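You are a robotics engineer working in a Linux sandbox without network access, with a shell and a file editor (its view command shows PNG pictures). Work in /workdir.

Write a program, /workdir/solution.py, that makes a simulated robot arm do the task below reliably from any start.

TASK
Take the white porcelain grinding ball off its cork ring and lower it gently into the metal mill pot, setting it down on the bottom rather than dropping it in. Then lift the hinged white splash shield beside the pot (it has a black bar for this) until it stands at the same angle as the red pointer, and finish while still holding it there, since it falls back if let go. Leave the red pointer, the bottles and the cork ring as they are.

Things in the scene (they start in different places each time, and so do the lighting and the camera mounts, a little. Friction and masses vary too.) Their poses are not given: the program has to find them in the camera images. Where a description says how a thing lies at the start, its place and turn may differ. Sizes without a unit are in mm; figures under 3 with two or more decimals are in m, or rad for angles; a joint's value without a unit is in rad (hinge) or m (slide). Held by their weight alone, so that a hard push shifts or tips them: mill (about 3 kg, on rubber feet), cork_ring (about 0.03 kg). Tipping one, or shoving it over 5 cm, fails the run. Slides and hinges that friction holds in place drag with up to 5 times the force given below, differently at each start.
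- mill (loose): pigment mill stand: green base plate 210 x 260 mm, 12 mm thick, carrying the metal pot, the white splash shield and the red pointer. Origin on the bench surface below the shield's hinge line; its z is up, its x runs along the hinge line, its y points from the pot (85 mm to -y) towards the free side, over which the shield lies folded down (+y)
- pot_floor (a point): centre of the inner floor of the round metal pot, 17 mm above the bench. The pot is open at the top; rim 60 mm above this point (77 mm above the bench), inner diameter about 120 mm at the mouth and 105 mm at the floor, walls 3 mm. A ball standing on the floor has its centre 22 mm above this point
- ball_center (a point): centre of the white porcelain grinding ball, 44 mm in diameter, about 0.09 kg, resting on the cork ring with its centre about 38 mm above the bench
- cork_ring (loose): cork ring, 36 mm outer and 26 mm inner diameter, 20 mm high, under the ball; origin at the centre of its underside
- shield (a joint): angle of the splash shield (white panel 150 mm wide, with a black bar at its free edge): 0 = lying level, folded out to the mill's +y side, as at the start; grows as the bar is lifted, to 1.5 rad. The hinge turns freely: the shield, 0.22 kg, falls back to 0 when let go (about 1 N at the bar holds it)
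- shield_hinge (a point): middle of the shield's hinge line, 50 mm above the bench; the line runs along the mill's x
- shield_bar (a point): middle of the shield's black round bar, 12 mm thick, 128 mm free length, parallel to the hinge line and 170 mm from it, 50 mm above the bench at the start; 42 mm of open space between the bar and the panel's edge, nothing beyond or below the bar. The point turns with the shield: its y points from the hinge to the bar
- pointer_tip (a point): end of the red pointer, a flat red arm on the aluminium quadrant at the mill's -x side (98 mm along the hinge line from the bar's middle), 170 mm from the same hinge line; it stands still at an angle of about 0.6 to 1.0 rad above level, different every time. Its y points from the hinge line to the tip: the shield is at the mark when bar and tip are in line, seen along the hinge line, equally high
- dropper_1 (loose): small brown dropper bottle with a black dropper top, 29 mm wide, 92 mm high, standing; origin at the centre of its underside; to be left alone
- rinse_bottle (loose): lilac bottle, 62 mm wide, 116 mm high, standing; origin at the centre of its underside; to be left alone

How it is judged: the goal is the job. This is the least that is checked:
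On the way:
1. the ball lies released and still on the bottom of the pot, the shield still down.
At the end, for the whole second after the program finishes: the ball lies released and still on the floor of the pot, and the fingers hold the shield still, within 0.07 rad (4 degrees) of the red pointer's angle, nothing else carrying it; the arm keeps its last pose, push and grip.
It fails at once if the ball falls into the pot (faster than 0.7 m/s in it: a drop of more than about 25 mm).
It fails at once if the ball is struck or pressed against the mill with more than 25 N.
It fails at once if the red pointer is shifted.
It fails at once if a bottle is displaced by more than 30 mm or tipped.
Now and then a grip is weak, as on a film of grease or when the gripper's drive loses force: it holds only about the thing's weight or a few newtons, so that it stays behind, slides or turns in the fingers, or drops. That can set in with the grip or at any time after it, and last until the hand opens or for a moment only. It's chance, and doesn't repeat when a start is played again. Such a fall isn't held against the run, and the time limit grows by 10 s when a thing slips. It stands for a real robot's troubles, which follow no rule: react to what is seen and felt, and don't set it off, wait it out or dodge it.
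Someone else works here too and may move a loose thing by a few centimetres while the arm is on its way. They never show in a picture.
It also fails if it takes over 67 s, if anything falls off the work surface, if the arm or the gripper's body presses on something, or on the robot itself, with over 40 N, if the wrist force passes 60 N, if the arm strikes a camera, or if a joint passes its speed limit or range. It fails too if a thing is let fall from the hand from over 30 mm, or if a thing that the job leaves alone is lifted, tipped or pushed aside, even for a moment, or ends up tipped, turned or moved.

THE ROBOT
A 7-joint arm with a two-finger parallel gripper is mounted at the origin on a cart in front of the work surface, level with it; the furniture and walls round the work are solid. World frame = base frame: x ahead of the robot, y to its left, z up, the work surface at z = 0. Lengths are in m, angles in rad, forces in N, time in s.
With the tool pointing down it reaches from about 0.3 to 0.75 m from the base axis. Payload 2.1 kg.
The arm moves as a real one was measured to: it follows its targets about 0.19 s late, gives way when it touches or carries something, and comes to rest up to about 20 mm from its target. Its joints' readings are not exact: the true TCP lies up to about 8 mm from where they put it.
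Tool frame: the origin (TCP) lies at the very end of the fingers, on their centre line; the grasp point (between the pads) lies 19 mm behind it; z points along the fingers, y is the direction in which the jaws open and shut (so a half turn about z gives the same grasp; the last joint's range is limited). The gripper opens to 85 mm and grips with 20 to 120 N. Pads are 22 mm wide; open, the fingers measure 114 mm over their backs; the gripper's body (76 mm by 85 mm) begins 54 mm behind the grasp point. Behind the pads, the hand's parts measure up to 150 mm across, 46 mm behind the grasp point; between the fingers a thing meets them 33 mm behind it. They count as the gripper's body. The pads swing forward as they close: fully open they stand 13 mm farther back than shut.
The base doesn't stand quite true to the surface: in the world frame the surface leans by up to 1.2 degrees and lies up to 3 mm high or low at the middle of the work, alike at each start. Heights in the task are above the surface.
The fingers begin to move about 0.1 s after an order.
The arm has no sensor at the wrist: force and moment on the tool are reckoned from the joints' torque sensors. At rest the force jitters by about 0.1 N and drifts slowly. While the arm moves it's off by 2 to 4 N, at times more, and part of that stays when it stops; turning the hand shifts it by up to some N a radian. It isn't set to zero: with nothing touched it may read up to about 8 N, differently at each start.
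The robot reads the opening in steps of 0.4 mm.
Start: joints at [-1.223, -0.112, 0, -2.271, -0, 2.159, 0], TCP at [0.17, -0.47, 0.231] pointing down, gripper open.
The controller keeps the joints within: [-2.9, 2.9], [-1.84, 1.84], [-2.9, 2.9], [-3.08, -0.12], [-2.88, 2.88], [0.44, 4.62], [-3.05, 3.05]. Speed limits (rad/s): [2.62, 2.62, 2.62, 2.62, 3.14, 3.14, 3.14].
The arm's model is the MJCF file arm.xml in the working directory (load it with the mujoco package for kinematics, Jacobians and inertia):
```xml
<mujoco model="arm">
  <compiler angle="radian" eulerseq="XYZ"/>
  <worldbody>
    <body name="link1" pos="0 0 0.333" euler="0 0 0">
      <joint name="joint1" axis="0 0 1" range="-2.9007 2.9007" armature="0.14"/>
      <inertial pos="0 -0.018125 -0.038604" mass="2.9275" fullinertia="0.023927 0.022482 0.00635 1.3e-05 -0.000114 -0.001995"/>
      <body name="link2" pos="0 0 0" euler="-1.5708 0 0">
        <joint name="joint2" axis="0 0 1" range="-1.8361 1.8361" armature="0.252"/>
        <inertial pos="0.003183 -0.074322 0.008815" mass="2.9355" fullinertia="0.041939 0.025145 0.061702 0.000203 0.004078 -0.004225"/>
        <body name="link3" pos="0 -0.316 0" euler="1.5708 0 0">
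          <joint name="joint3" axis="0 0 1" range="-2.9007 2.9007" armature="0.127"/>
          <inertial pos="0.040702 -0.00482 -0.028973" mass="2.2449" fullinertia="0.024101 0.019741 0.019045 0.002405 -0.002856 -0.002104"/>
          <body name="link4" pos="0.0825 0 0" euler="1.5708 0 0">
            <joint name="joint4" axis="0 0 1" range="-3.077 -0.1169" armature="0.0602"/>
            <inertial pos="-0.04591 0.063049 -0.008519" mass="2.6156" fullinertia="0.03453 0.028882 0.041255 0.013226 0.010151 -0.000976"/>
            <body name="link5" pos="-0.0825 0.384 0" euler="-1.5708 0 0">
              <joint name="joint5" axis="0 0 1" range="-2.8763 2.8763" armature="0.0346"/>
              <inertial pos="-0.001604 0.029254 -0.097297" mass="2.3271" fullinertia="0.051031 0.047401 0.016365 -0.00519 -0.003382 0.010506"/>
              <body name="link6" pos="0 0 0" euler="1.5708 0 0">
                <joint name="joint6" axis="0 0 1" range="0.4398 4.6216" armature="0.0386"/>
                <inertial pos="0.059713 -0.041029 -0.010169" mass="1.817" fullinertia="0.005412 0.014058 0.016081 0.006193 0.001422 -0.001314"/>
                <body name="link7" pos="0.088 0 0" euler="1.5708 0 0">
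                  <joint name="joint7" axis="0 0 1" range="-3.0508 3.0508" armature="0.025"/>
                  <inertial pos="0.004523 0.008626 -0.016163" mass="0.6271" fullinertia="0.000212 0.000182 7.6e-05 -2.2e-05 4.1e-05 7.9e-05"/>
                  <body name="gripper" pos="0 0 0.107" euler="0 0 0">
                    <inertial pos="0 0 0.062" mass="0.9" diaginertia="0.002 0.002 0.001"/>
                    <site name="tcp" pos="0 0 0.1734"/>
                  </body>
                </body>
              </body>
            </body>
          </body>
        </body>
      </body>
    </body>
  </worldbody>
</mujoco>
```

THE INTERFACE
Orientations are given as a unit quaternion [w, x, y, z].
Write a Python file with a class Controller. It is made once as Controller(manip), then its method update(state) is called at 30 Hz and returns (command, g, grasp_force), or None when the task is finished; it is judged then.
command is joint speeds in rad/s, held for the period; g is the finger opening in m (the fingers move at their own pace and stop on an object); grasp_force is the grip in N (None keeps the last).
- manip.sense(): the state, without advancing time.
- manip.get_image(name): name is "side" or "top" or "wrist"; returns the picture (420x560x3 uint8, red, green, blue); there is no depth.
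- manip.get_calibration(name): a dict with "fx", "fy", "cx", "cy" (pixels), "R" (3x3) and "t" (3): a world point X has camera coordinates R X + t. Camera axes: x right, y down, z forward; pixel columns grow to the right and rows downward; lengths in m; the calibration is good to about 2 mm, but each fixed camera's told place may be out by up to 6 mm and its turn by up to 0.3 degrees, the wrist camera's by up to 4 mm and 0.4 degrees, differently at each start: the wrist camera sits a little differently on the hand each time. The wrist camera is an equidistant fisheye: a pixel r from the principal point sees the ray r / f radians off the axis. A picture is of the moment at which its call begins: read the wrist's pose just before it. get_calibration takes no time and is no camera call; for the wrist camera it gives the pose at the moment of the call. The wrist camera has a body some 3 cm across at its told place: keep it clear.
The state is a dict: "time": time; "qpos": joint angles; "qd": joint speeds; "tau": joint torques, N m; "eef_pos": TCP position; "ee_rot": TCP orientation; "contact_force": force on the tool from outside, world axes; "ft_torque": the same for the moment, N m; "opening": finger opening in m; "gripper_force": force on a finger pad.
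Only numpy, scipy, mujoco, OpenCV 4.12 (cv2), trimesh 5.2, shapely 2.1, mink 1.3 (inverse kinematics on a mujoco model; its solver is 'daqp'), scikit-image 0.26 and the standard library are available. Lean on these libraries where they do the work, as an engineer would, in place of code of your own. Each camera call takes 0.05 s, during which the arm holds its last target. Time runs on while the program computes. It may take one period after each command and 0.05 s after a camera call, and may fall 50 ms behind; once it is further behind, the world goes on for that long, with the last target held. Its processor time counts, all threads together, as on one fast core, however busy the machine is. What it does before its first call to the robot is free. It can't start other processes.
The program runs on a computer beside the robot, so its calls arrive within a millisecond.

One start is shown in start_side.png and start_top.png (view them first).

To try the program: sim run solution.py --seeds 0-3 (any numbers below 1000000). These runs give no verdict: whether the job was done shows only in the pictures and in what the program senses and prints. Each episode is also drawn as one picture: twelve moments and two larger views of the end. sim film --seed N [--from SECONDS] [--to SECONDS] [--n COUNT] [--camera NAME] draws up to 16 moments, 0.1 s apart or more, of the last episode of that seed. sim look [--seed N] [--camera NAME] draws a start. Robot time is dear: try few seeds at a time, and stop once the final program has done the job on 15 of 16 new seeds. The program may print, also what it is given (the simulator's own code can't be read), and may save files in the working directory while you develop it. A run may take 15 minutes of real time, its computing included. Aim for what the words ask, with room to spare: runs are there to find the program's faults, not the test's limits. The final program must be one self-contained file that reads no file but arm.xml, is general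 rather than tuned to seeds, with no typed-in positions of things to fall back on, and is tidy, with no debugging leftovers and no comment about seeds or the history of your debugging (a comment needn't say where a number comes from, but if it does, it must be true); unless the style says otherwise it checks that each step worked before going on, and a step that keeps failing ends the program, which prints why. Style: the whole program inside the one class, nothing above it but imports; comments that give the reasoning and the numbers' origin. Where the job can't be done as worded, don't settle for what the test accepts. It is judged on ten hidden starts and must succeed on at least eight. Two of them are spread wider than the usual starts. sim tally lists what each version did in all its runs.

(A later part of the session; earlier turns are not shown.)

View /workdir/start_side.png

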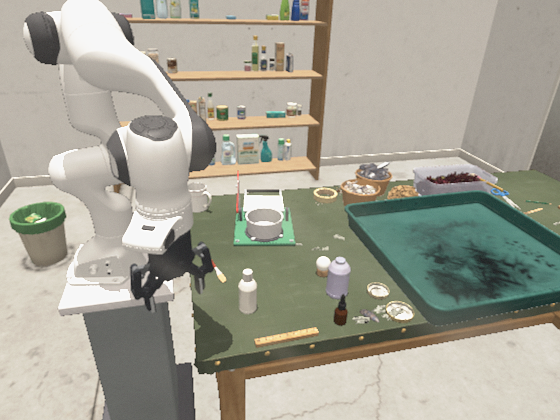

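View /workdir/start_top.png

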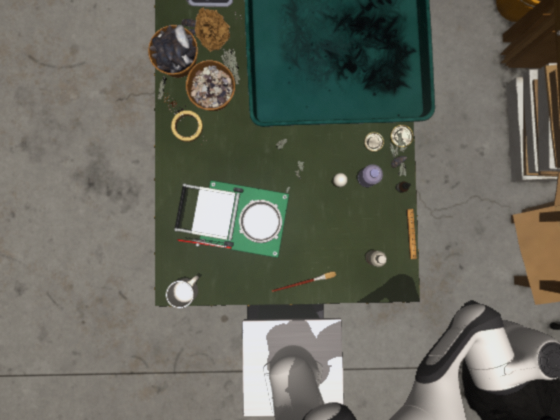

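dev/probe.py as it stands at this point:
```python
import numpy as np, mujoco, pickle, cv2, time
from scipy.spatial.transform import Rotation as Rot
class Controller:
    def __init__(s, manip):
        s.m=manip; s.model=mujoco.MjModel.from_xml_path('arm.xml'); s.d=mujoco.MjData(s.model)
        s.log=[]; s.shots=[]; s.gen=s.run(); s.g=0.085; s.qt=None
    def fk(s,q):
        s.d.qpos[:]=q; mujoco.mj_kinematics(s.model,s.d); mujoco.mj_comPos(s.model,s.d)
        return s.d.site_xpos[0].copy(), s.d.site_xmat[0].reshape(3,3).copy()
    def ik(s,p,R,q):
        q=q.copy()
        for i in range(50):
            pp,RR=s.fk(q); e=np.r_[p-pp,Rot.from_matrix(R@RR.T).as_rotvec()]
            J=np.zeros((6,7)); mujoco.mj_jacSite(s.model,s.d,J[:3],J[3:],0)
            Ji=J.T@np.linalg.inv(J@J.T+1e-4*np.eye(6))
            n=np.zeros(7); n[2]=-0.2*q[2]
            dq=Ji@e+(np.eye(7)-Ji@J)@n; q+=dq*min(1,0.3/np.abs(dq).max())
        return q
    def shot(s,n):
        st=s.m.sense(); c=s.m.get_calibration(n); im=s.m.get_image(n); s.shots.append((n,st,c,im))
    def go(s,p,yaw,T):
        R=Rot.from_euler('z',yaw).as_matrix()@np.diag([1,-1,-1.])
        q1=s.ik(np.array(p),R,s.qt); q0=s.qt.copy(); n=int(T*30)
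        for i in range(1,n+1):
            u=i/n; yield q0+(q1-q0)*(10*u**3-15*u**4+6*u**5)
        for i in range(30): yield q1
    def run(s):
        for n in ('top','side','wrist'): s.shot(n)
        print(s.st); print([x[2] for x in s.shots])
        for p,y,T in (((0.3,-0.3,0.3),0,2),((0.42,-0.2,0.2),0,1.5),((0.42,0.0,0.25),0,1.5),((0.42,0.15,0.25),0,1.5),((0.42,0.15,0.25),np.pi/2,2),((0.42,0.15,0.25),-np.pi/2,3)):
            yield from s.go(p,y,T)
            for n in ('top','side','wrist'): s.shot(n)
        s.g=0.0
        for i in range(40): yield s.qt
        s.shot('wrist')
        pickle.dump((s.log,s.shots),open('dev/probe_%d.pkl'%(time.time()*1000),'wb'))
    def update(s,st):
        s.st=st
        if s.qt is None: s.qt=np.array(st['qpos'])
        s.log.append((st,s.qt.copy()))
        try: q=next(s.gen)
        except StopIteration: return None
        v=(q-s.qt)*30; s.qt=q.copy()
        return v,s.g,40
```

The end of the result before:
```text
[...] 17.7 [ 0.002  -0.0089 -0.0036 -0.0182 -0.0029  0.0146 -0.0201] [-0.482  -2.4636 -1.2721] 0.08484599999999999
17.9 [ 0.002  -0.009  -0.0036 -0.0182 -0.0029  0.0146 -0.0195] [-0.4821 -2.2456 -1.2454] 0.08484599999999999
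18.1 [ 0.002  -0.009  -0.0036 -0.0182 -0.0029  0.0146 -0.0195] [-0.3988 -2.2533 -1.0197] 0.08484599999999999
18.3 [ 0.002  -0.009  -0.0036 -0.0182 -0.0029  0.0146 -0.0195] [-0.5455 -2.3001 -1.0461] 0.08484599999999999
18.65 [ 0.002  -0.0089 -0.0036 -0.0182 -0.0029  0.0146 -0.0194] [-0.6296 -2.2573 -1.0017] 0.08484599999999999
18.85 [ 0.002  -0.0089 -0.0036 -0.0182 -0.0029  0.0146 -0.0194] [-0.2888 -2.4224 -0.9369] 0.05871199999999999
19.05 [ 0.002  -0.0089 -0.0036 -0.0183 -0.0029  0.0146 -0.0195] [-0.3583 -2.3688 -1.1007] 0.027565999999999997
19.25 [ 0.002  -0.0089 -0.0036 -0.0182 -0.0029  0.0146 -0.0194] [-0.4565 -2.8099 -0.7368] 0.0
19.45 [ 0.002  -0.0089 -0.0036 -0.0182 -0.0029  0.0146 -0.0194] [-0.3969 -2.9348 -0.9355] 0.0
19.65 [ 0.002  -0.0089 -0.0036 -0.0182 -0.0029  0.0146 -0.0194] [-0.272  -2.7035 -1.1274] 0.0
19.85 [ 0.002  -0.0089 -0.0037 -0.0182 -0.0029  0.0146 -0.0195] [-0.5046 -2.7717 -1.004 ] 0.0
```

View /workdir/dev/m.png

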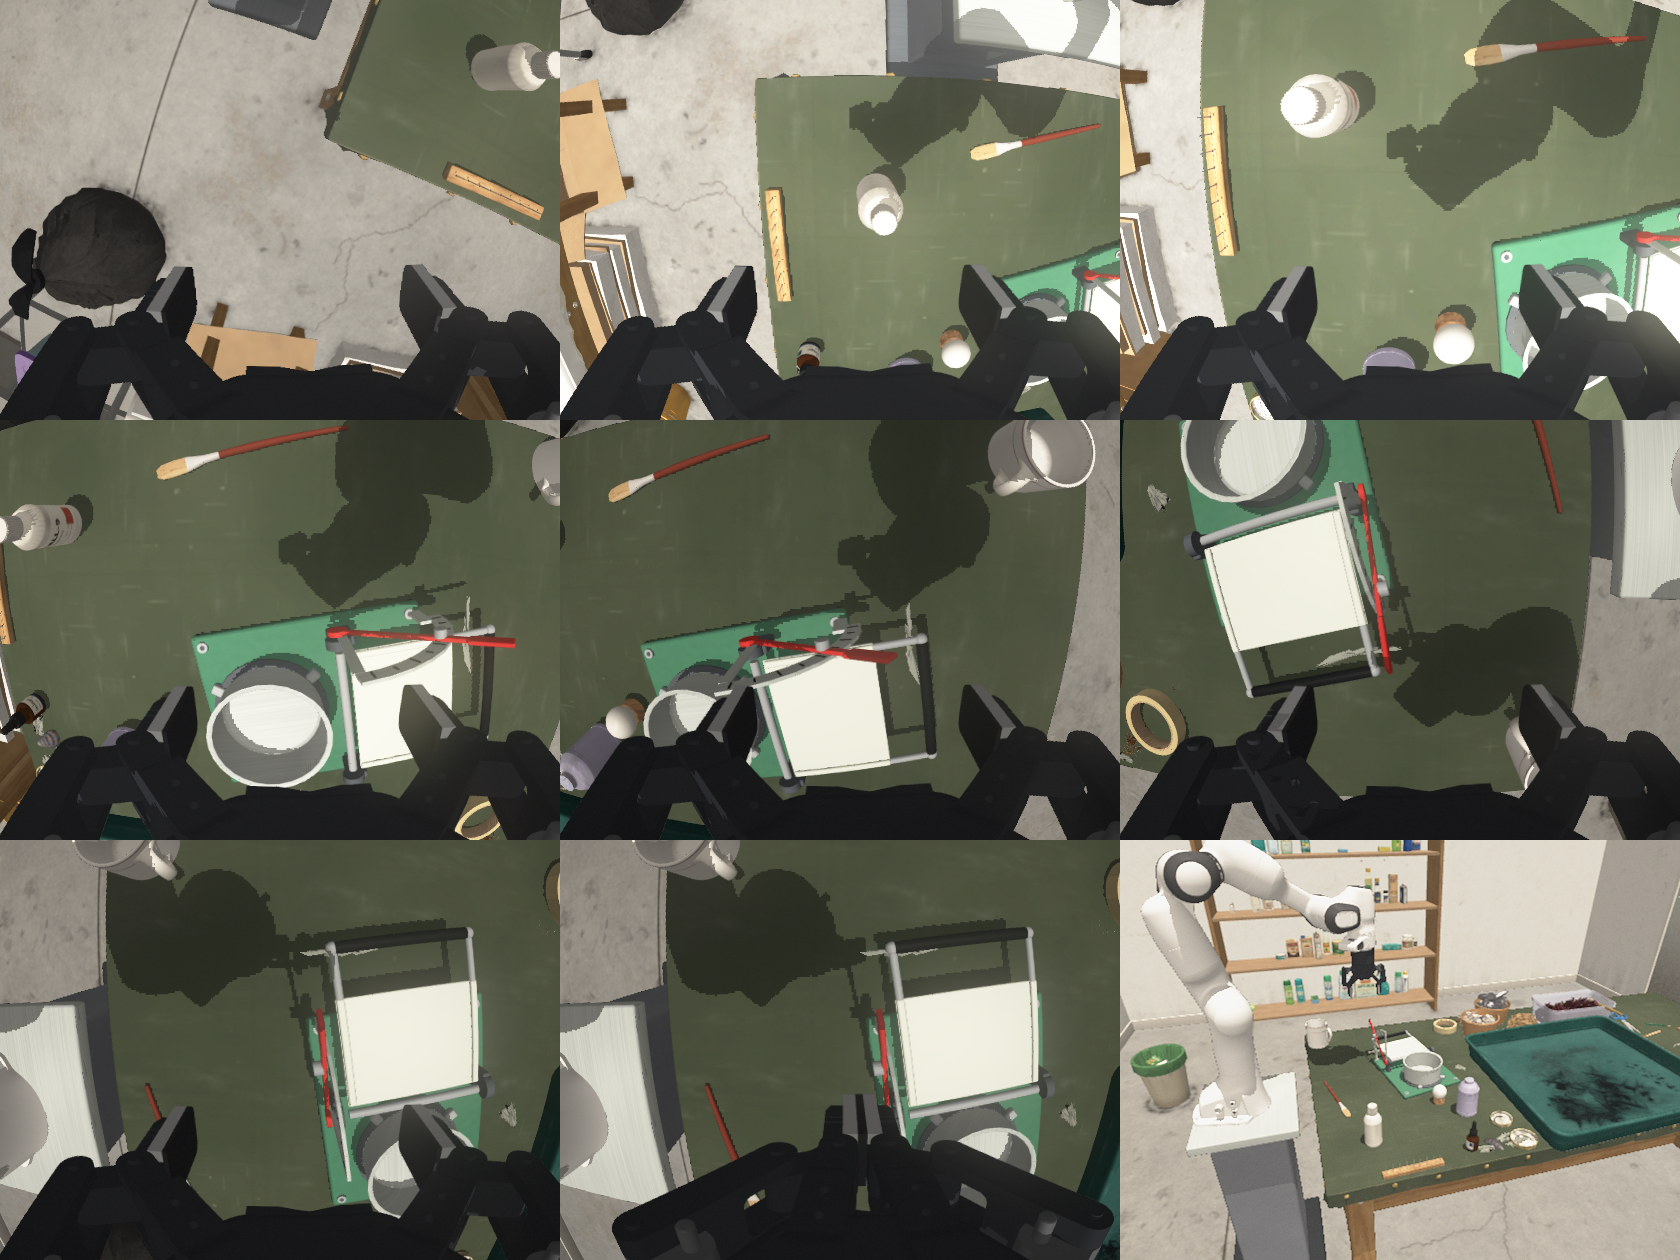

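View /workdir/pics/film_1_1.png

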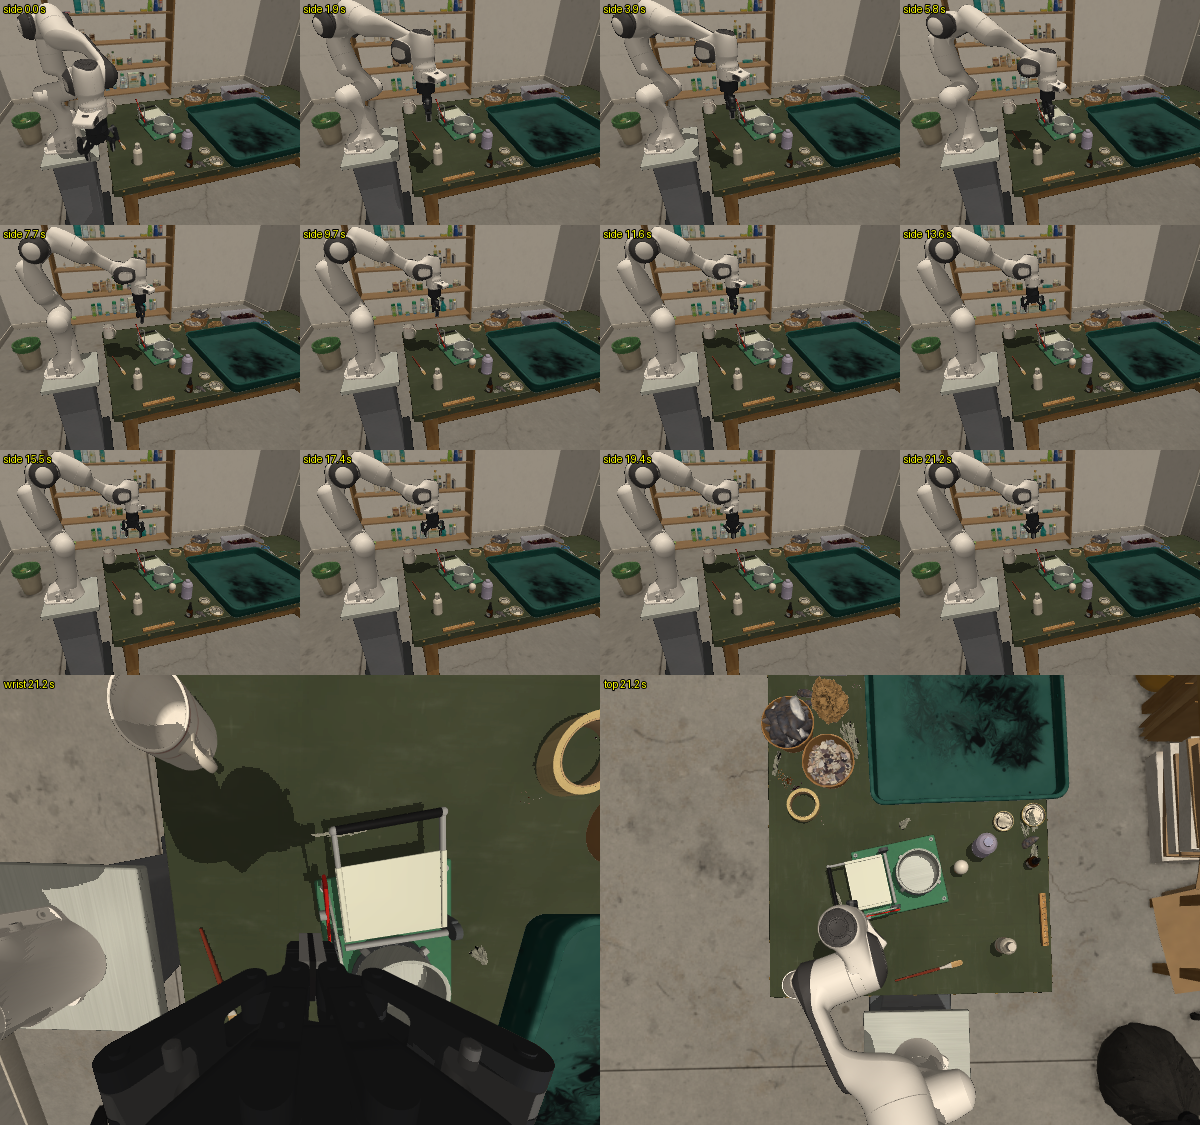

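```bash
cd /workdir; cat > dev/id.py <<'E'
import pickle,sys,cv2,numpy as np,glob,mujoco
np.set_printoptions(precision=4,suppress=True,linewidth=160)
log,shots=pickle.load(open(glob.glob('dev/probe_*.pkl')[0],'rb'))
t=np.array([s['time'] for s,_ in log]);t[0]=0.15;q=np.array([s['qpos'] for s,_ in log]);qd=np.array([s['qd'] for s,_ in log]);qt=np.array([x for _,x in log]);tau=np.array([s['tau'] for s,_ in log])
qdd=np.gradient(qd,t,axis=0)
m=mujoco.MjModel.from_xml_path('arm.xml');d=mujoco.MjData(m)
Ma=[];G=[]
for a,b,c in zip(q,qd,qdd):
    d.qpos[:]=a;d.qvel[:]=0;d.qacc[:]=0;mujoco.mj_inverse(m,d);g=d.qfrc_inverse.copy()
    d.qvel[:]=b;d.qacc[:]=c;mujoco.mj_inverse(m,d);Ma.append(d.qfrc_inverse-g);G.append(g)
Ma=np.array(Ma)
for j in (0,1,3,5,6):
  for dl in (0,.02,.04,.06,.08,.1,.13,.16):
    e=np.interp(t-dl,t,qt[:,j])-q[:,j];k=abs(qd[:,j])>.02
    A=np.c_[qd[:,j],np.sign(qd[:,j]),Ma[:,j],np.ones(len(t))][k]
    x=np.linalg.lstsq(A,e[k],rcond=None)[0];print(j,dl,x,np.std(A@x-e[k]).round(5))
for i in range(325,345): print(t[i].round(3),qt[i,6].round(4),q[i,6].round(4),qd[i,6].round(3))
w=[s for s in shots if s[0]=='wrist']
cv2.imwrite('dev/m.png',cv2.resize(w[0][3][230:420,80:500,::-1],None,fx=4,fy=4,interpolation=cv2.INTER_NEAREST))
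cv2.imwrite('dev/m2.png',np.hstack([cv2.resize(w[3][3][160:400,170:540,::-1],None,fx=3,fy=3,interpolation=cv2.INTER_CUBIC),cv2.resize(w[5][3][30:300,40:300,::-1],(694,720),interpolation=cv2.INTER_CUBIC)]))
E
python dev/id.py
```

View /workdir/dev/m.png

View /workdir/dev/m2.png

```text
0 0 [0.1545 0.0046 0.0142 0.0046] 0.00323
0 0.02 [0.1384 0.0042 0.0118 0.0042] 0.00306
0 0.04 [0.1219 0.0038 0.0096 0.0038] 0.00294
0 0.06 [0.1047 0.0035 0.0077 0.0035] 0.00286
0 0.08 [0.087  0.0032 0.0061 0.0032] 0.00282
0 0.1 [0.069  0.003  0.0047 0.003 ] 0.0028
0 0.13 [0.0413 0.0027 0.0033 0.0027] 0.0028
0 0.16 [0.0134 0.0024 0.0027 0.0024] 0.00281
1 0 [ 0.1753  0.0203  0.0167 -0.0145] 0.00481
1 0.02 [ 0.1617  0.0196  0.0147 -0.0144] 0.00496
1 0.04 [ 0.1478  0.019   0.0128 -0.0143] 0.00515
1 0.06 [ 0.1333  0.0183  0.011  -0.0142] 0.00535
1 0.08 [ 0.1182  0.0177  0.0094 -0.0142] 0.00555
1 0.1 [ 0.1029  0.0171  0.0078 -0.0141] 0.00577
1 0.13 [ 0.079   0.0162  0.0058 -0.014 ] 0.00609
1 0.16 [ 0.0545  0.0154  0.0041 -0.014 ] 0.0064
3 0 [ 0.337   0.0108 -0.0203 -0.0003] 0.00886
3 0.02 [ 0.3271  0.0105 -0.0202 -0.0003] 0.00846
3 0.04 [ 0.3168  0.0101 -0.02   -0.0002] 0.00809
3 0.06 [ 0.3055  0.0098 -0.0197 -0.0002] 0.00775
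3 0.08 [ 0.2933  0.0095 -0.0193 -0.0002] 0.00745
3 0.1 [ 0.2807  0.0092 -0.019  -0.0002] 0.00718
3 0.13 [ 0.2601  0.0087 -0.0182 -0.0002] 0.00686
3 0.16 [ 0.238   0.0082 -0.0172 -0.0002] 0.00662
5 0 [0.1574 0.018  0.1054 0.0027] 0.00657
5 0.02 [0.1391 0.0182 0.0882 0.0025] 0.0055
5 0.04 [0.1209 0.0184 0.0717 0.0022] 0.00451
5 0.06 [0.1024 0.0185 0.0563 0.0019] 0.00365
5 0.08 [0.0839 0.0184 0.0423 0.0017] 0.00295
5 0.1 [0.0655 0.0184 0.0289 0.0014] 0.00239
5 0.13 [0.0383 0.018  0.012  0.0009] 0.00203
5 0.16 [ 0.012   0.0174 -0.0018  0.0005] 0.00211
6 0 [0.1791 0.0177 0.4441 0.0007] 0.00488
6 0.02 [0.1597 0.0175 0.3242 0.0008] 0.0046
6 0.04 [0.1402 0.0173 0.2117 0.0008] 0.00439
6 0.06 [0.1205 0.0172 0.1141 0.0009] 0.00426
6 0.08 [0.1007 0.0171 0.0318 0.0009] 0.00418
6 0.1 [ 0.0808  0.0171 -0.0427  0.001 ] 0.00414
6 0.13 [ 0.0508  0.017  -0.1189  0.001 ] 0.00417
6 0.16 [ 0.0207  0.017  -0.1627  0.0011] 0.00429
11.583 0.2867 0.3208 -0.0
11.617 0.2703 0.3206 -0.028
11.65 0.2515 0.3182 -0.119
11.683 0.2301 0.3127 -0.214
11.717 0.2063 0.3041 -0.304
11.75 0.1799 0.2925 -0.392
11.783 0.1511 0.2781 -0.477
11.817 0.1199 0.2609 -0.559
11.85 0.0864 0.2409 -0.64
11.883 0.0507 0.2184 -0.717
11.917 0.013 0.1933 -0.792
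11.95 -0.0267 0.1658 -0.865
11.983 -0.0682 0.1359 -0.935
12.017 -0.1113 0.1037 -1.002
12.05 -0.1558 0.0693 -1.066
12.083 -0.2016 0.0328 -1.126
12.117 -0.2485 -0.0056 -1.183
12.15 -0.2962 -0.0457 -1.233
12.183 -0.3445 -0.0875 -1.28
12.217 -0.3933 -0.1308 -1.323
```

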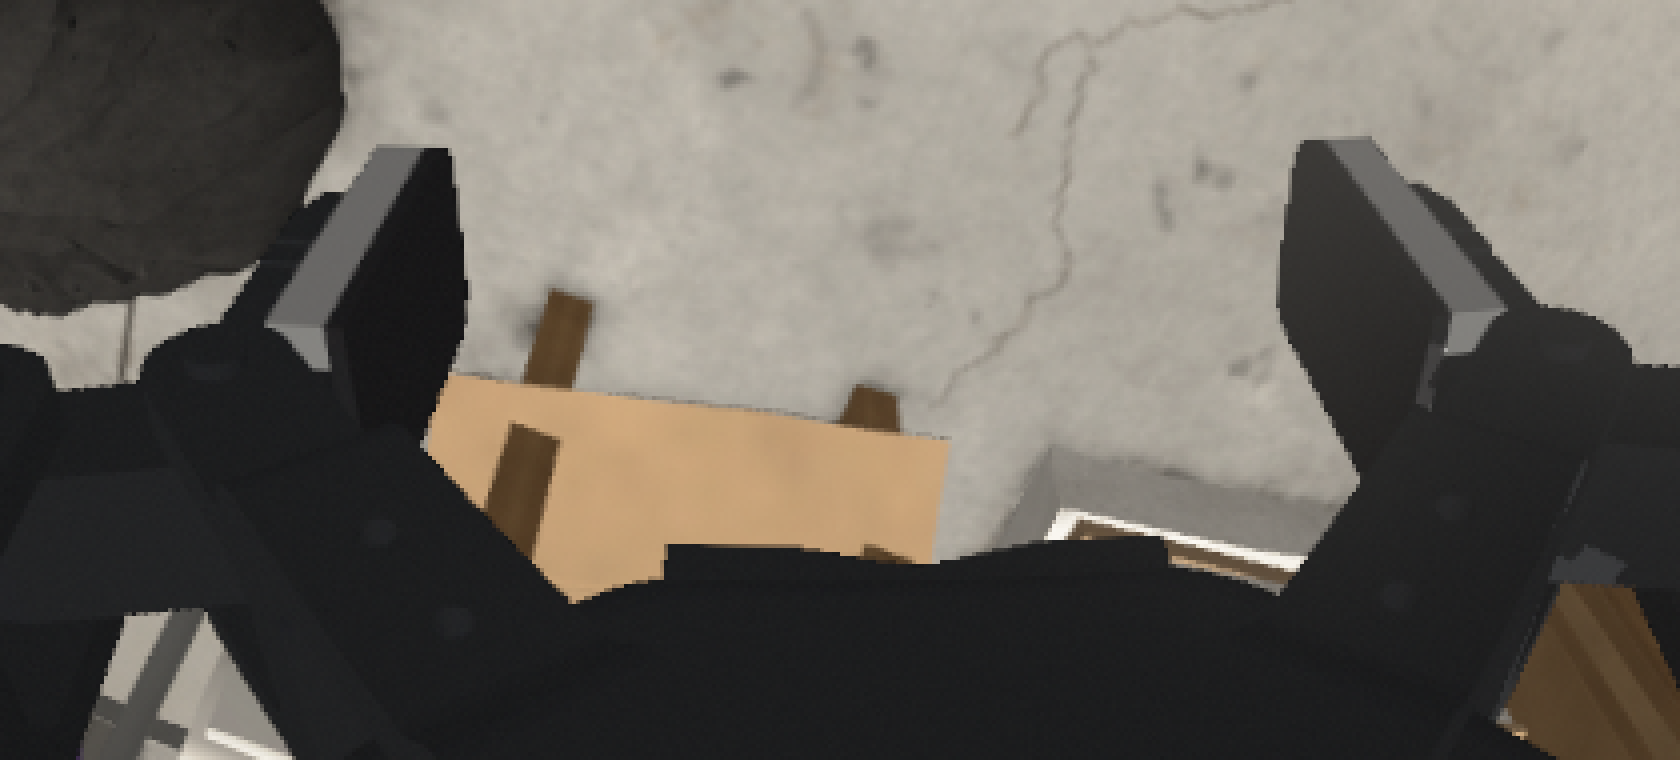

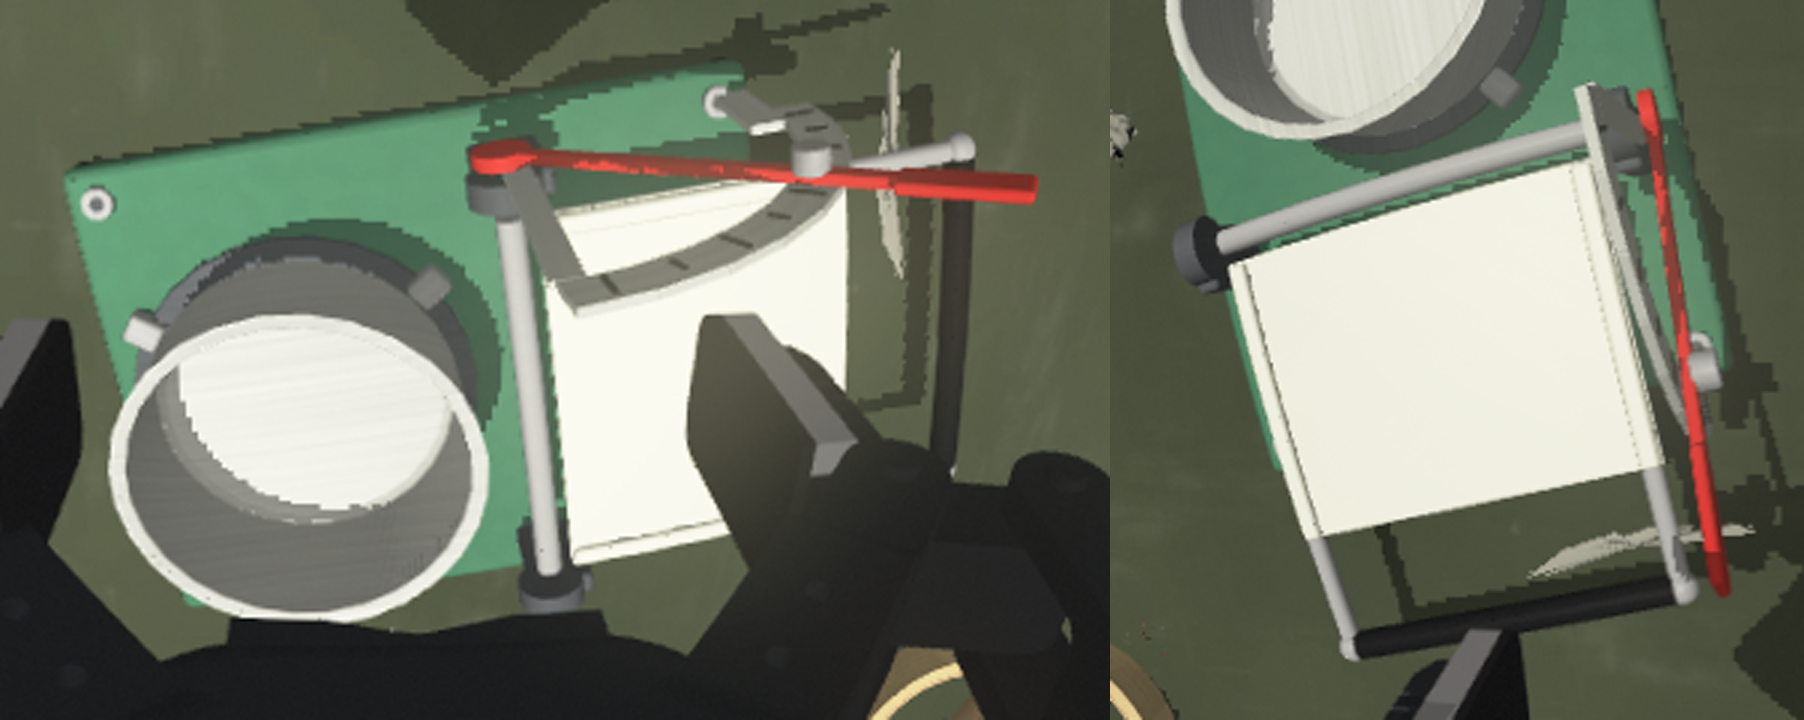

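```bash
cd /workdir; mkdir -p dev/starts; python - <<'E'
s=open('dev/probe.py').read()
a=s.index("    def run(s):"); b=s.index("    def update")
open('dev/probe2.py','w').write(s[:a]+'''    def run(s):
        for n in ('top','side','wrist'): s.shot(n)
        yield from s.go((0.42,-0.15,0.25),-1.0,2.2)
        s.shot('wrist')
        yield from s.go((0.48,0.08,0.25),-1.57,1.5)
        s.shot('wrist')
        q0=s.qt.copy()
        for grp in ([0,3,6],[1,4],[2,5]):
            for a in (0.05,-0.05,0):
                q=q0.copy(); q[grp]+=a
                for i in range(20): yield q
        for i in range(120): yield q0+0.05*np.sin(i/120*2*np.pi)
        for i in range(10): yield q0
        s.shot('wrist')
        pickle.dump((s.log,s.shots),open('dev/step.pkl','wb'))
'''+s[b:])
open('dev/probe3.py','w').write(s[:a]+'''    def run(s):
        for n in ('top','side','wrist'): s.shot(n)
        f='dev/starts/%d.pkl'%int(s.shots[0][2]['t'][0]*1e7%1e6); print(f)
        pickle.dump(s.shots,open(f,'wb'))
        yield s.qt
'''+s[b:])
E
sim run dev/probe2.py --seeds 11; sim run dev/probe3.py --seeds 1-20 | grep -E "ran|pkl" | paste - - 
```

```text
seed 11: ran (17.63 s)
  peaks (forces smoothed over 0.04 s; joint_speed as a share of its limit): {'wrist_N': 4.59, 'joint_speed': 0.43}
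seed 11 drawn, picture: /workdir/pics/film_2_11.png
1 run
seed 1: ran (1.48 s)	    dev/starts/597266.pkl
seed 2: ran (1.48 s)	    dev/starts/713366.pkl
seed 3: ran (1.48 s)	    dev/starts/617965.pkl
seed 4: ran (1.48 s)	    dev/starts/629456.pkl
seed 5: ran (1.48 s)	    dev/starts/626330.pkl
seed 6: ran (1.48 s)	    dev/starts/343194.pkl
seed 7: ran (1.48 s)	    dev/starts/371984.pkl
seed 8: ran (1.48 s)	    dev/starts/583706.pkl
seed 9: ran (1.48 s)	    dev/starts/681624.pkl
seed 10: ran (1.48 s)	    dev/starts/485983.pkl
seed 11: ran (1.48 s)	    dev/starts/528098.pkl
seed 12: ran (1.48 s)	    dev/starts/379195.pkl
seed 13: ran (1.48 s)	    dev/starts/744699.pkl
seed 14: ran (1.48 s)	    dev/starts/728113.pkl
seed 15: ran (1.48 s)	    dev/starts/678514.pkl
seed 16: ran (1.48 s)	    dev/starts/579392.pkl
seed 17: ran (1.48 s)	    dev/starts/696376.pkl
seed 18: ran (1.48 s)	    dev/starts/754960.pkl
seed 19: ran (1.48 s)	    dev/starts/655855.pkl
seed 20: ran (1.48 s)	    dev/starts/410308.pkl
```

```bash
cd /workdir; i=1; for f in $(ls -tr dev/starts/*.pkl); do :; done; i=1; for n in 597266 713366 617965 629456 626330 343194 371984 583706 681624 485983 528098 379195 744699 728113 678514 579392 696376 754960 655855 410308; do cp dev/starts/$n.pkl dev/starts/s$i.pk; i=$((i+1)); done
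cat > dev/id2.py <<'E'
import pickle,sys,cv2,numpy as np,glob,mujoco
from scipy.spatial.transform import Rotation as Rot
np.set_printoptions(precision=1,suppress=True,linewidth=200)
log,shots=pickle.load(open('dev/step.pkl','rb'))
t=np.array([s['time'] for s,_ in log]);q=np.array([s['qpos'] for s,_ in log]);qt=np.array([x for _,x in log])
i0=np.argmax(t>5.9)
W=1700;im=np.full((7*150,W,3),255,np.uint8)
for j in range(7):
    for a,c in ((qt,(0,0,255)),(q,(0,0,0))):
        P=np.c_[(t[i0:]-t[i0])*160,75+150*j-(a[i0:,j]-qt[-1,j])*1200]
        cv2.polylines(im,[P.astype(np.int32)],False,c,1)
cv2.imwrite('dev/m.png',im)
k=np.argmax(abs(np.diff(qt[:,0]))>.09)
for i in range(k-1,k+20): print(round(t[i],3),(qt[i]-qt[-1])*1000,(q[i]-qt[-1])*1000)
np.set_printoptions(precision=4)
ims=[];ims2=[]
for s in range(1,21):
    sh=pickle.load(open(f'dev/starts/s{s}.pk','rb'));n,st,c,im=sh[2]
    R=Rot.from_quat(st['ee_rot'],scalar_first=True).as_matrix()
    if s<6:print(R.T@(-c['R'].T@c['t']-st['eef_pos']),Rot.from_matrix(c['R']@R).as_euler('xyz'),c['fx'],c['cx'],c['cy'],st['opening'])
    ims.append(im[230:400,110:510,::-1]); ims2.append(sh[1][3][160:350,170:490,::-1])
cv2.imwrite('dev/m2.png',np.vstack([np.hstack(ims[i*4:i*4+4]) for i in range(5)]))
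cv2.imwrite('dev/m3.png',np.vstack([np.hstack(ims2[i*5:i*5+5]) for i in range(4)]))
E
python dev/id2.py
```

View /workdir/dev/m.png

View /workdir/dev/m2.png

View /workdir/dev/m3.png

```text
6.583 [50.  0.  0. 50.  0.  0. 50.] [46.5 -6.8  4.  33.  -0.7 23.5 32.6]
6.617 [50.  0.  0. 50.  0.  0. 50.] [46.5 -6.7  4.  33.  -0.7 23.5 32.6]
6.65 [-50.   0.   0. -50.   0.   0. -50.] [46.5 -6.6  4.  33.  -0.7 23.5 32.6]
6.683 [-50.   0.   0. -50.   0.   0. -50.] [46.5 -6.5  4.  33.  -0.7 23.5 32.6]
6.717 [-50.   0.   0. -50.   0.   0. -50.] [44.6 -6.   3.7 31.7 -0.7 20.8 32.3]
6.75 [-50.   0.   0. -50.   0.   0. -50.] [37.2 -5.8  4.1 26.  -0.7 12.7 26.1]
6.783 [-50.   0.   0. -50.   0.   0. -50.] [25.  -5.2  4.1 15.8 -0.7  7.2 15.7]
6.817 [-50.   0.   0. -50.   0.   0. -50.] [10.6 -3.8  3.8  3.9 -0.7  6.4  3.5]
6.85 [-50.   0.   0. -50.   0.   0. -50.] [-3.3 -1.6  2.6 -7.3 -0.7  6.4 -8.7]
6.883 [-50.   0.   0. -50.   0.   0. -50.] [-15.    1.    0.6 -16.6  -0.7   6.4 -19.6]
6.917 [-50.   0.   0. -50.   0.   0. -50.] [-24.3   3.9  -1.8 -23.6  -0.7   6.4 -28.5]
6.95 [-50.   0.   0. -50.   0.   0. -50.] [-31.    6.6  -4.  -28.5  -0.7   6.4 -35.2]
6.983 [-50.   0.   0. -50.   0.   0. -50.] [-35.4   8.9  -5.7 -31.5  -0.7   6.4 -39.5]
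7.017 [-50.   0.   0. -50.   0.   0. -50.] [-37.9  10.8  -6.6 -33.   -0.7   6.4 -41.7]
7.05 [-50.   0.   0. -50.   0.   0. -50.] [-38.8  12.   -6.8 -33.4  -0.7   6.4 -42.2]
7.083 [-50.   0.   0. -50.   0.   0. -50.] [-38.8  12.6  -6.5 -33.4  -0.7   6.4 -42.2]
7.117 [-50.   0.   0. -50.   0.   0. -50.] [-38.8  12.6  -5.8 -33.4  -0.7   6.4 -42.2]
7.15 [-50.   0.   0. -50.   0.   0. -50.] [-38.8  12.6  -5.  -33.4  -0.7   6.4 -42.2]
7.183 [-50.   0.   0. -50.   0.   0. -50.] [-38.8  12.6  -4.3 -33.4  -0.7   6.4 -42.2]
7.217 [-50.   0.   0. -50.   0.   0. -50.] [-38.8  12.6  -3.6 -33.4  -0.7   6.4 -42.2]
7.25 [-50.   0.   0. -50.   0.   0. -50.] [-38.8  12.6  -3.1 -33.4  -0.7   6.4 -42.2]
[-0.0695  0.0085 -0.144 ] [-0.0003 -0.2773  1.57  ] 361.6842736659001 283.9398496252684 205.38458725414483 0.085562
[-0.0695  0.0085 -0.144 ] [-0.0003 -0.2773  1.57  ] 361.6842736659001 283.9398496252684 205.38458725414483 0.085562
[-0.0695  0.0085 -0.144 ] [-0.0003 -0.2773  1.57  ] 361.6842736659001 283.9398496252684 205.38458725414483 0.085562
[-0.0695  0.0085 -0.144 ] [-0.0003 -0.2773  1.57  ] 361.6842736659001 283.9398496252684 205.38458725414483 0.085562
[-0.0695  0.0085 -0.144 ] [-0.0003 -0.2773  1.57  ] 361.6842736659001 283.9398496252684 205.38458725414483 0.085562
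```

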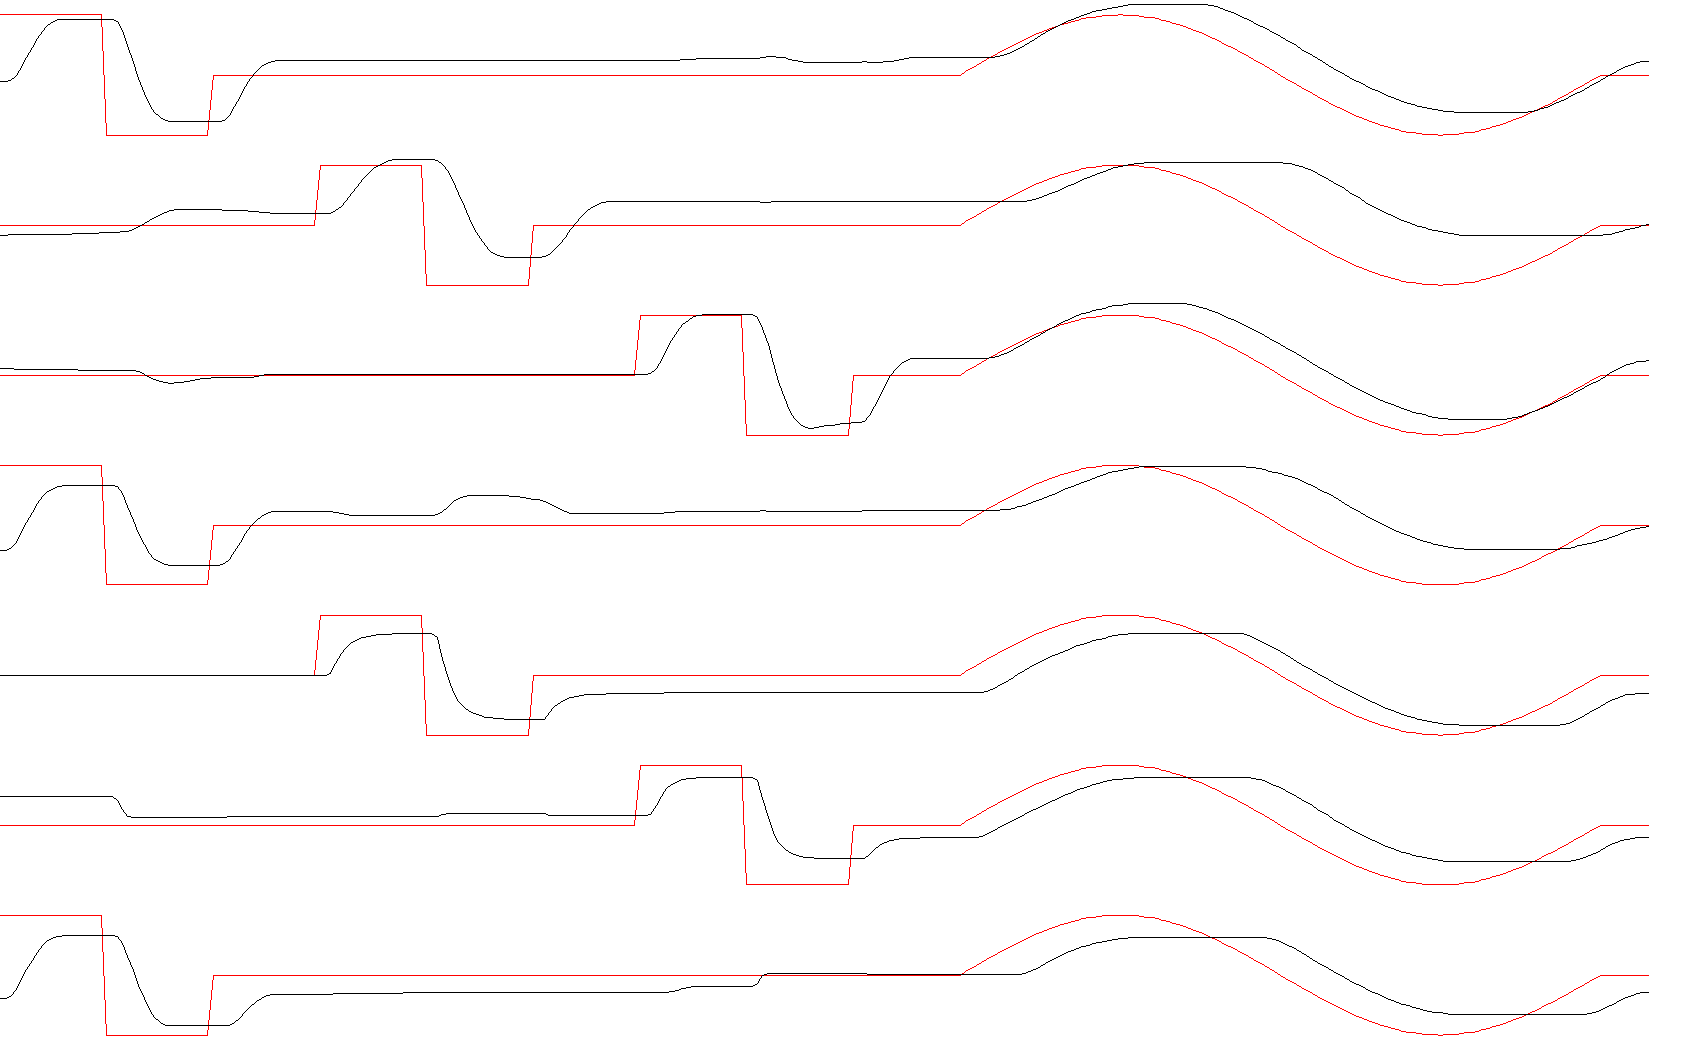

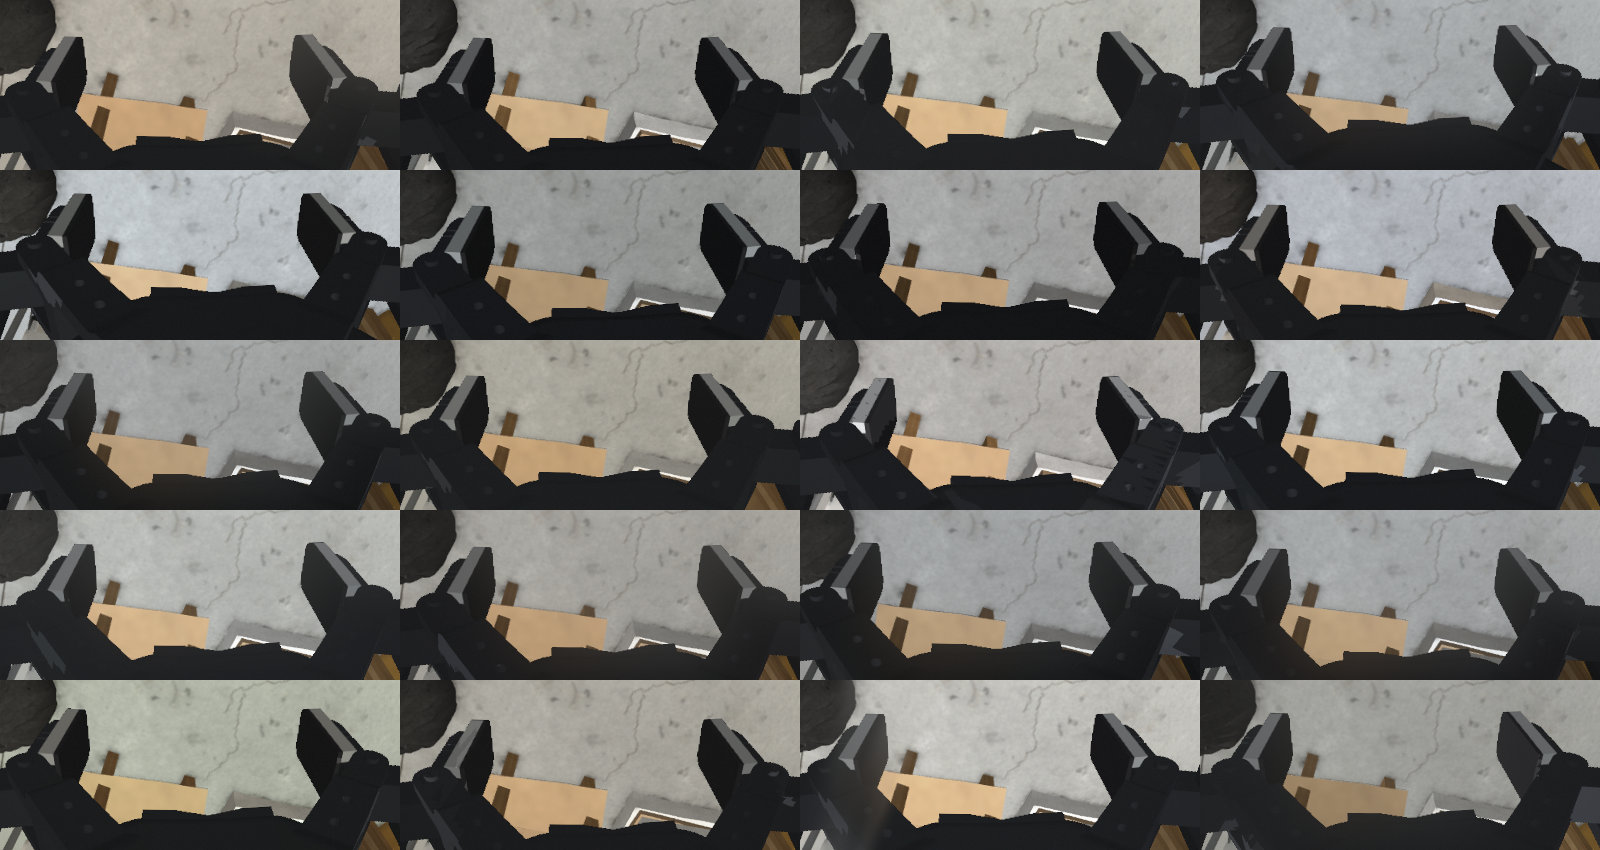

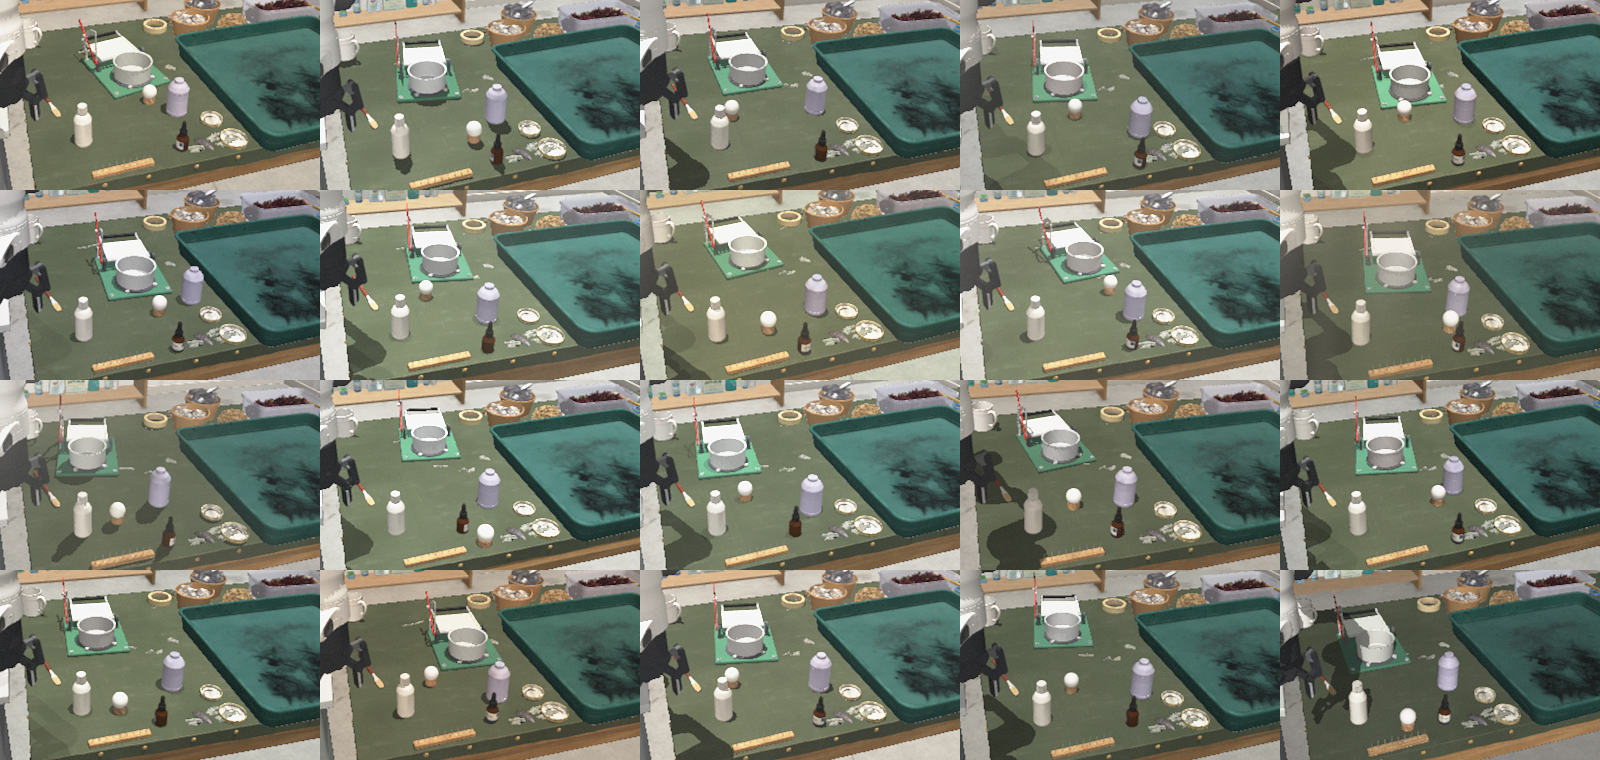

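```bash
cd /workdir; cat > dev/armsim.py <<'E'
import numpy as np, mujoco
class Arm:
    def __init__(s,P,q0):
        s.m=mujoco.MjModel.from_xml_path('/workdir/arm.xml'); s.m.opt.gravity[:]=0; s.m.opt.timestep=1/300
        s.K=np.exp(P[:7]); s.m.dof_damping[:]=s.K*P[7:14]; s.m.dof_frictionloss[:]=s.K*np.abs(P[14:21]); s.m.jnt_stiffness[:]=s.K
        s.m.dof_solimp[:,:2]=0.9999; s.m.dof_solref[:,0]=0.007
        s.b=P[21:28]; s.delay=P[28]; s.d=mujoco.MjData(s.m); s.d.qpos[:]=q0
    def step(s,u):
        s.m.qpos_spring[:]=u+s.b; mujoco.mj_step(s.m,s.d)
if __name__=='__main__':
    import pickle,glob
    from scipy.optimize import least_squares
    np.set_printoptions(precision=4,suppress=True,linewidth=200)
    log,_=pickle.load(open('dev/step.pkl','rb'))
    t=np.array([s['time'] for s,_ in log]);q=np.array([s['qpos'] for s,_ in log]);qt=np.array([x for _,x in log]);t[0]=.15
    qt=qt[0]+np.vstack([np.zeros(7),np.cumsum(np.clip(np.diff(qt,axis=0)*30,-np.array([2.62]*4+[3.14]*3),[2.62]*4+[3.14]*3)/30,axis=0)])
    T=np.arange(0.15,t[-1],1/300)
    def f(P):
        a=Arm(P,q[0]);U=np.array([np.interp(T-P[28],t,qt[:,j]) for j in range(7)]).T;Q=[]
        for u in U: Q.append(a.d.qpos.copy()); a.step(u)
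        Q=np.array(Q);return (np.array([np.interp(t,T,Q[:,j]) for j in range(7)]).T-q).ravel()
    P=np.r_[np.log([130,100,130,80,30,20,9]),[.11]*7,.005,.019,.003,.015,.012,.015,.018,0,.007,0,0,0,0,0,.06]+1e-4
    r=least_squares(f,P,diff_step=None,x_scale=np.r_[[.3]*7,[.03]*7,[.004]*14,.02],max_nfev=15,loss='soft_l1',f_scale=.003,jac=lambda P:np.array([(f(P+h*e)-f(P-h*e))/2/h for h,e in zip(np.r_[[.05]*7,[.003]*7,[.0005]*14,.003],np.eye(29))]).T)
    P=r.x;print(np.exp(P[:7]),P[7:14],P[14:21],P[21:],f(P).reshape(-1,7).std(0),sep='\n');np.save('dev/P.npy',P)
E
time python dev/armsim.py
cat > dev/fing.py <<'E'
import pickle,cv2,numpy as np
np.set_printoptions(precision=1,suppress=True,linewidth=200)
for s in range(1,21):
    n,st,c,im=pickle.load(open(f'dev/starts/s{s}.pk','rb'))[2]
    if s==1:
        from scipy.spatial.transform import Rotation as Rot
        R=Rot.from_quat(st['ee_rot'],scalar_first=True).as_matrix()
        for p in [(-.011,.0427,-.013),(-.011,-.0427,-.013),(.011,.0427,-.013),(.011,-.0427,-.013),(.011,.0427,-.05),(.011,-.0427,-.05),(-.011,.05,-.013)]:
            X=c['R']@(R@p+st['eef_pos'])+c['t'];r=np.hypot(*X[:2]);print(p,np.arctan2(r,X[2])*c['fx']*X[:2]/r+[c['cx'],c['cy']])
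    g=cv2.cvtColor(im,cv2.COLOR_RGB2GRAY)
    bg=np.median(g[230:290,230:370]); m=g<bg*.65
    L=m[240:330,175:260];Rr=m[240:330,350:440]
    print(s,bg,np.argmax(L.any(1))+240,np.argmax(Rr.any(1))+240,np.nonzero(L.any(0))[0].max()+175,np.nonzero(Rr.any(0))[0].min()+350)
E
python dev/fing.py
```

```text
[ 399.8773  174.5755  431.6097  142.0536 1595.8719   42.2125    8.1942]
[0.065  0.0599 0.0859 0.0698 0.0661 0.0801 0.0692]
[0.0062 0.0198 0.0012 0.0173 0.0115 0.0152 0.0168]
[ 0.0006  0.0105  0.0004  0.0009 -0.0033  0.005  -0.0008  0.1028]
[0.0024 0.0048 0.0026 0.0061 0.0014 0.0036 0.0059]
(-0.011, 0.0427, -0.013) [199.1 256.2]
(-0.011, -0.0427, -0.013) [408.4 254.9]
(0.011, 0.0427, -0.013) [203.9 302.9]
(0.011, -0.0427, -0.013) [401.7 300.9]
(0.011, 0.0427, -0.05) [183.6 357.5]
(0.011, -0.0427, -0.05) [430.2 352.9]
(-0.011, 0.05, -0.013) [181.8 255.8]
1 172.0 267 265 227 399
2 165.0 268 267 228 405
3 182.0 263 262 227 406
4 170.0 257 255 229 403
5 191.0 254 253 228 407
6 151.0 266 263 228 410
7 163.0 263 262 229 403
8 180.0 265 264 228 402
9 162.0 263 261 229 409
10 164.0 266 264 227 398
11 174.0 268 266 230 405
12 184.0 261 260 227 406
13 181.0 264 262 229 411
14 161.0 267 265 227 407
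15 160.0 263 262 226 399
16 164.0 269 268 228 404
17 176.0 258 259 228 406
18 165.0 270 269 228 407
19 191.0 264 264 227 400
20 158.0 263 262 227 406

real	0m26.651s
user	0m30.056s
sys	0m0.180s
```

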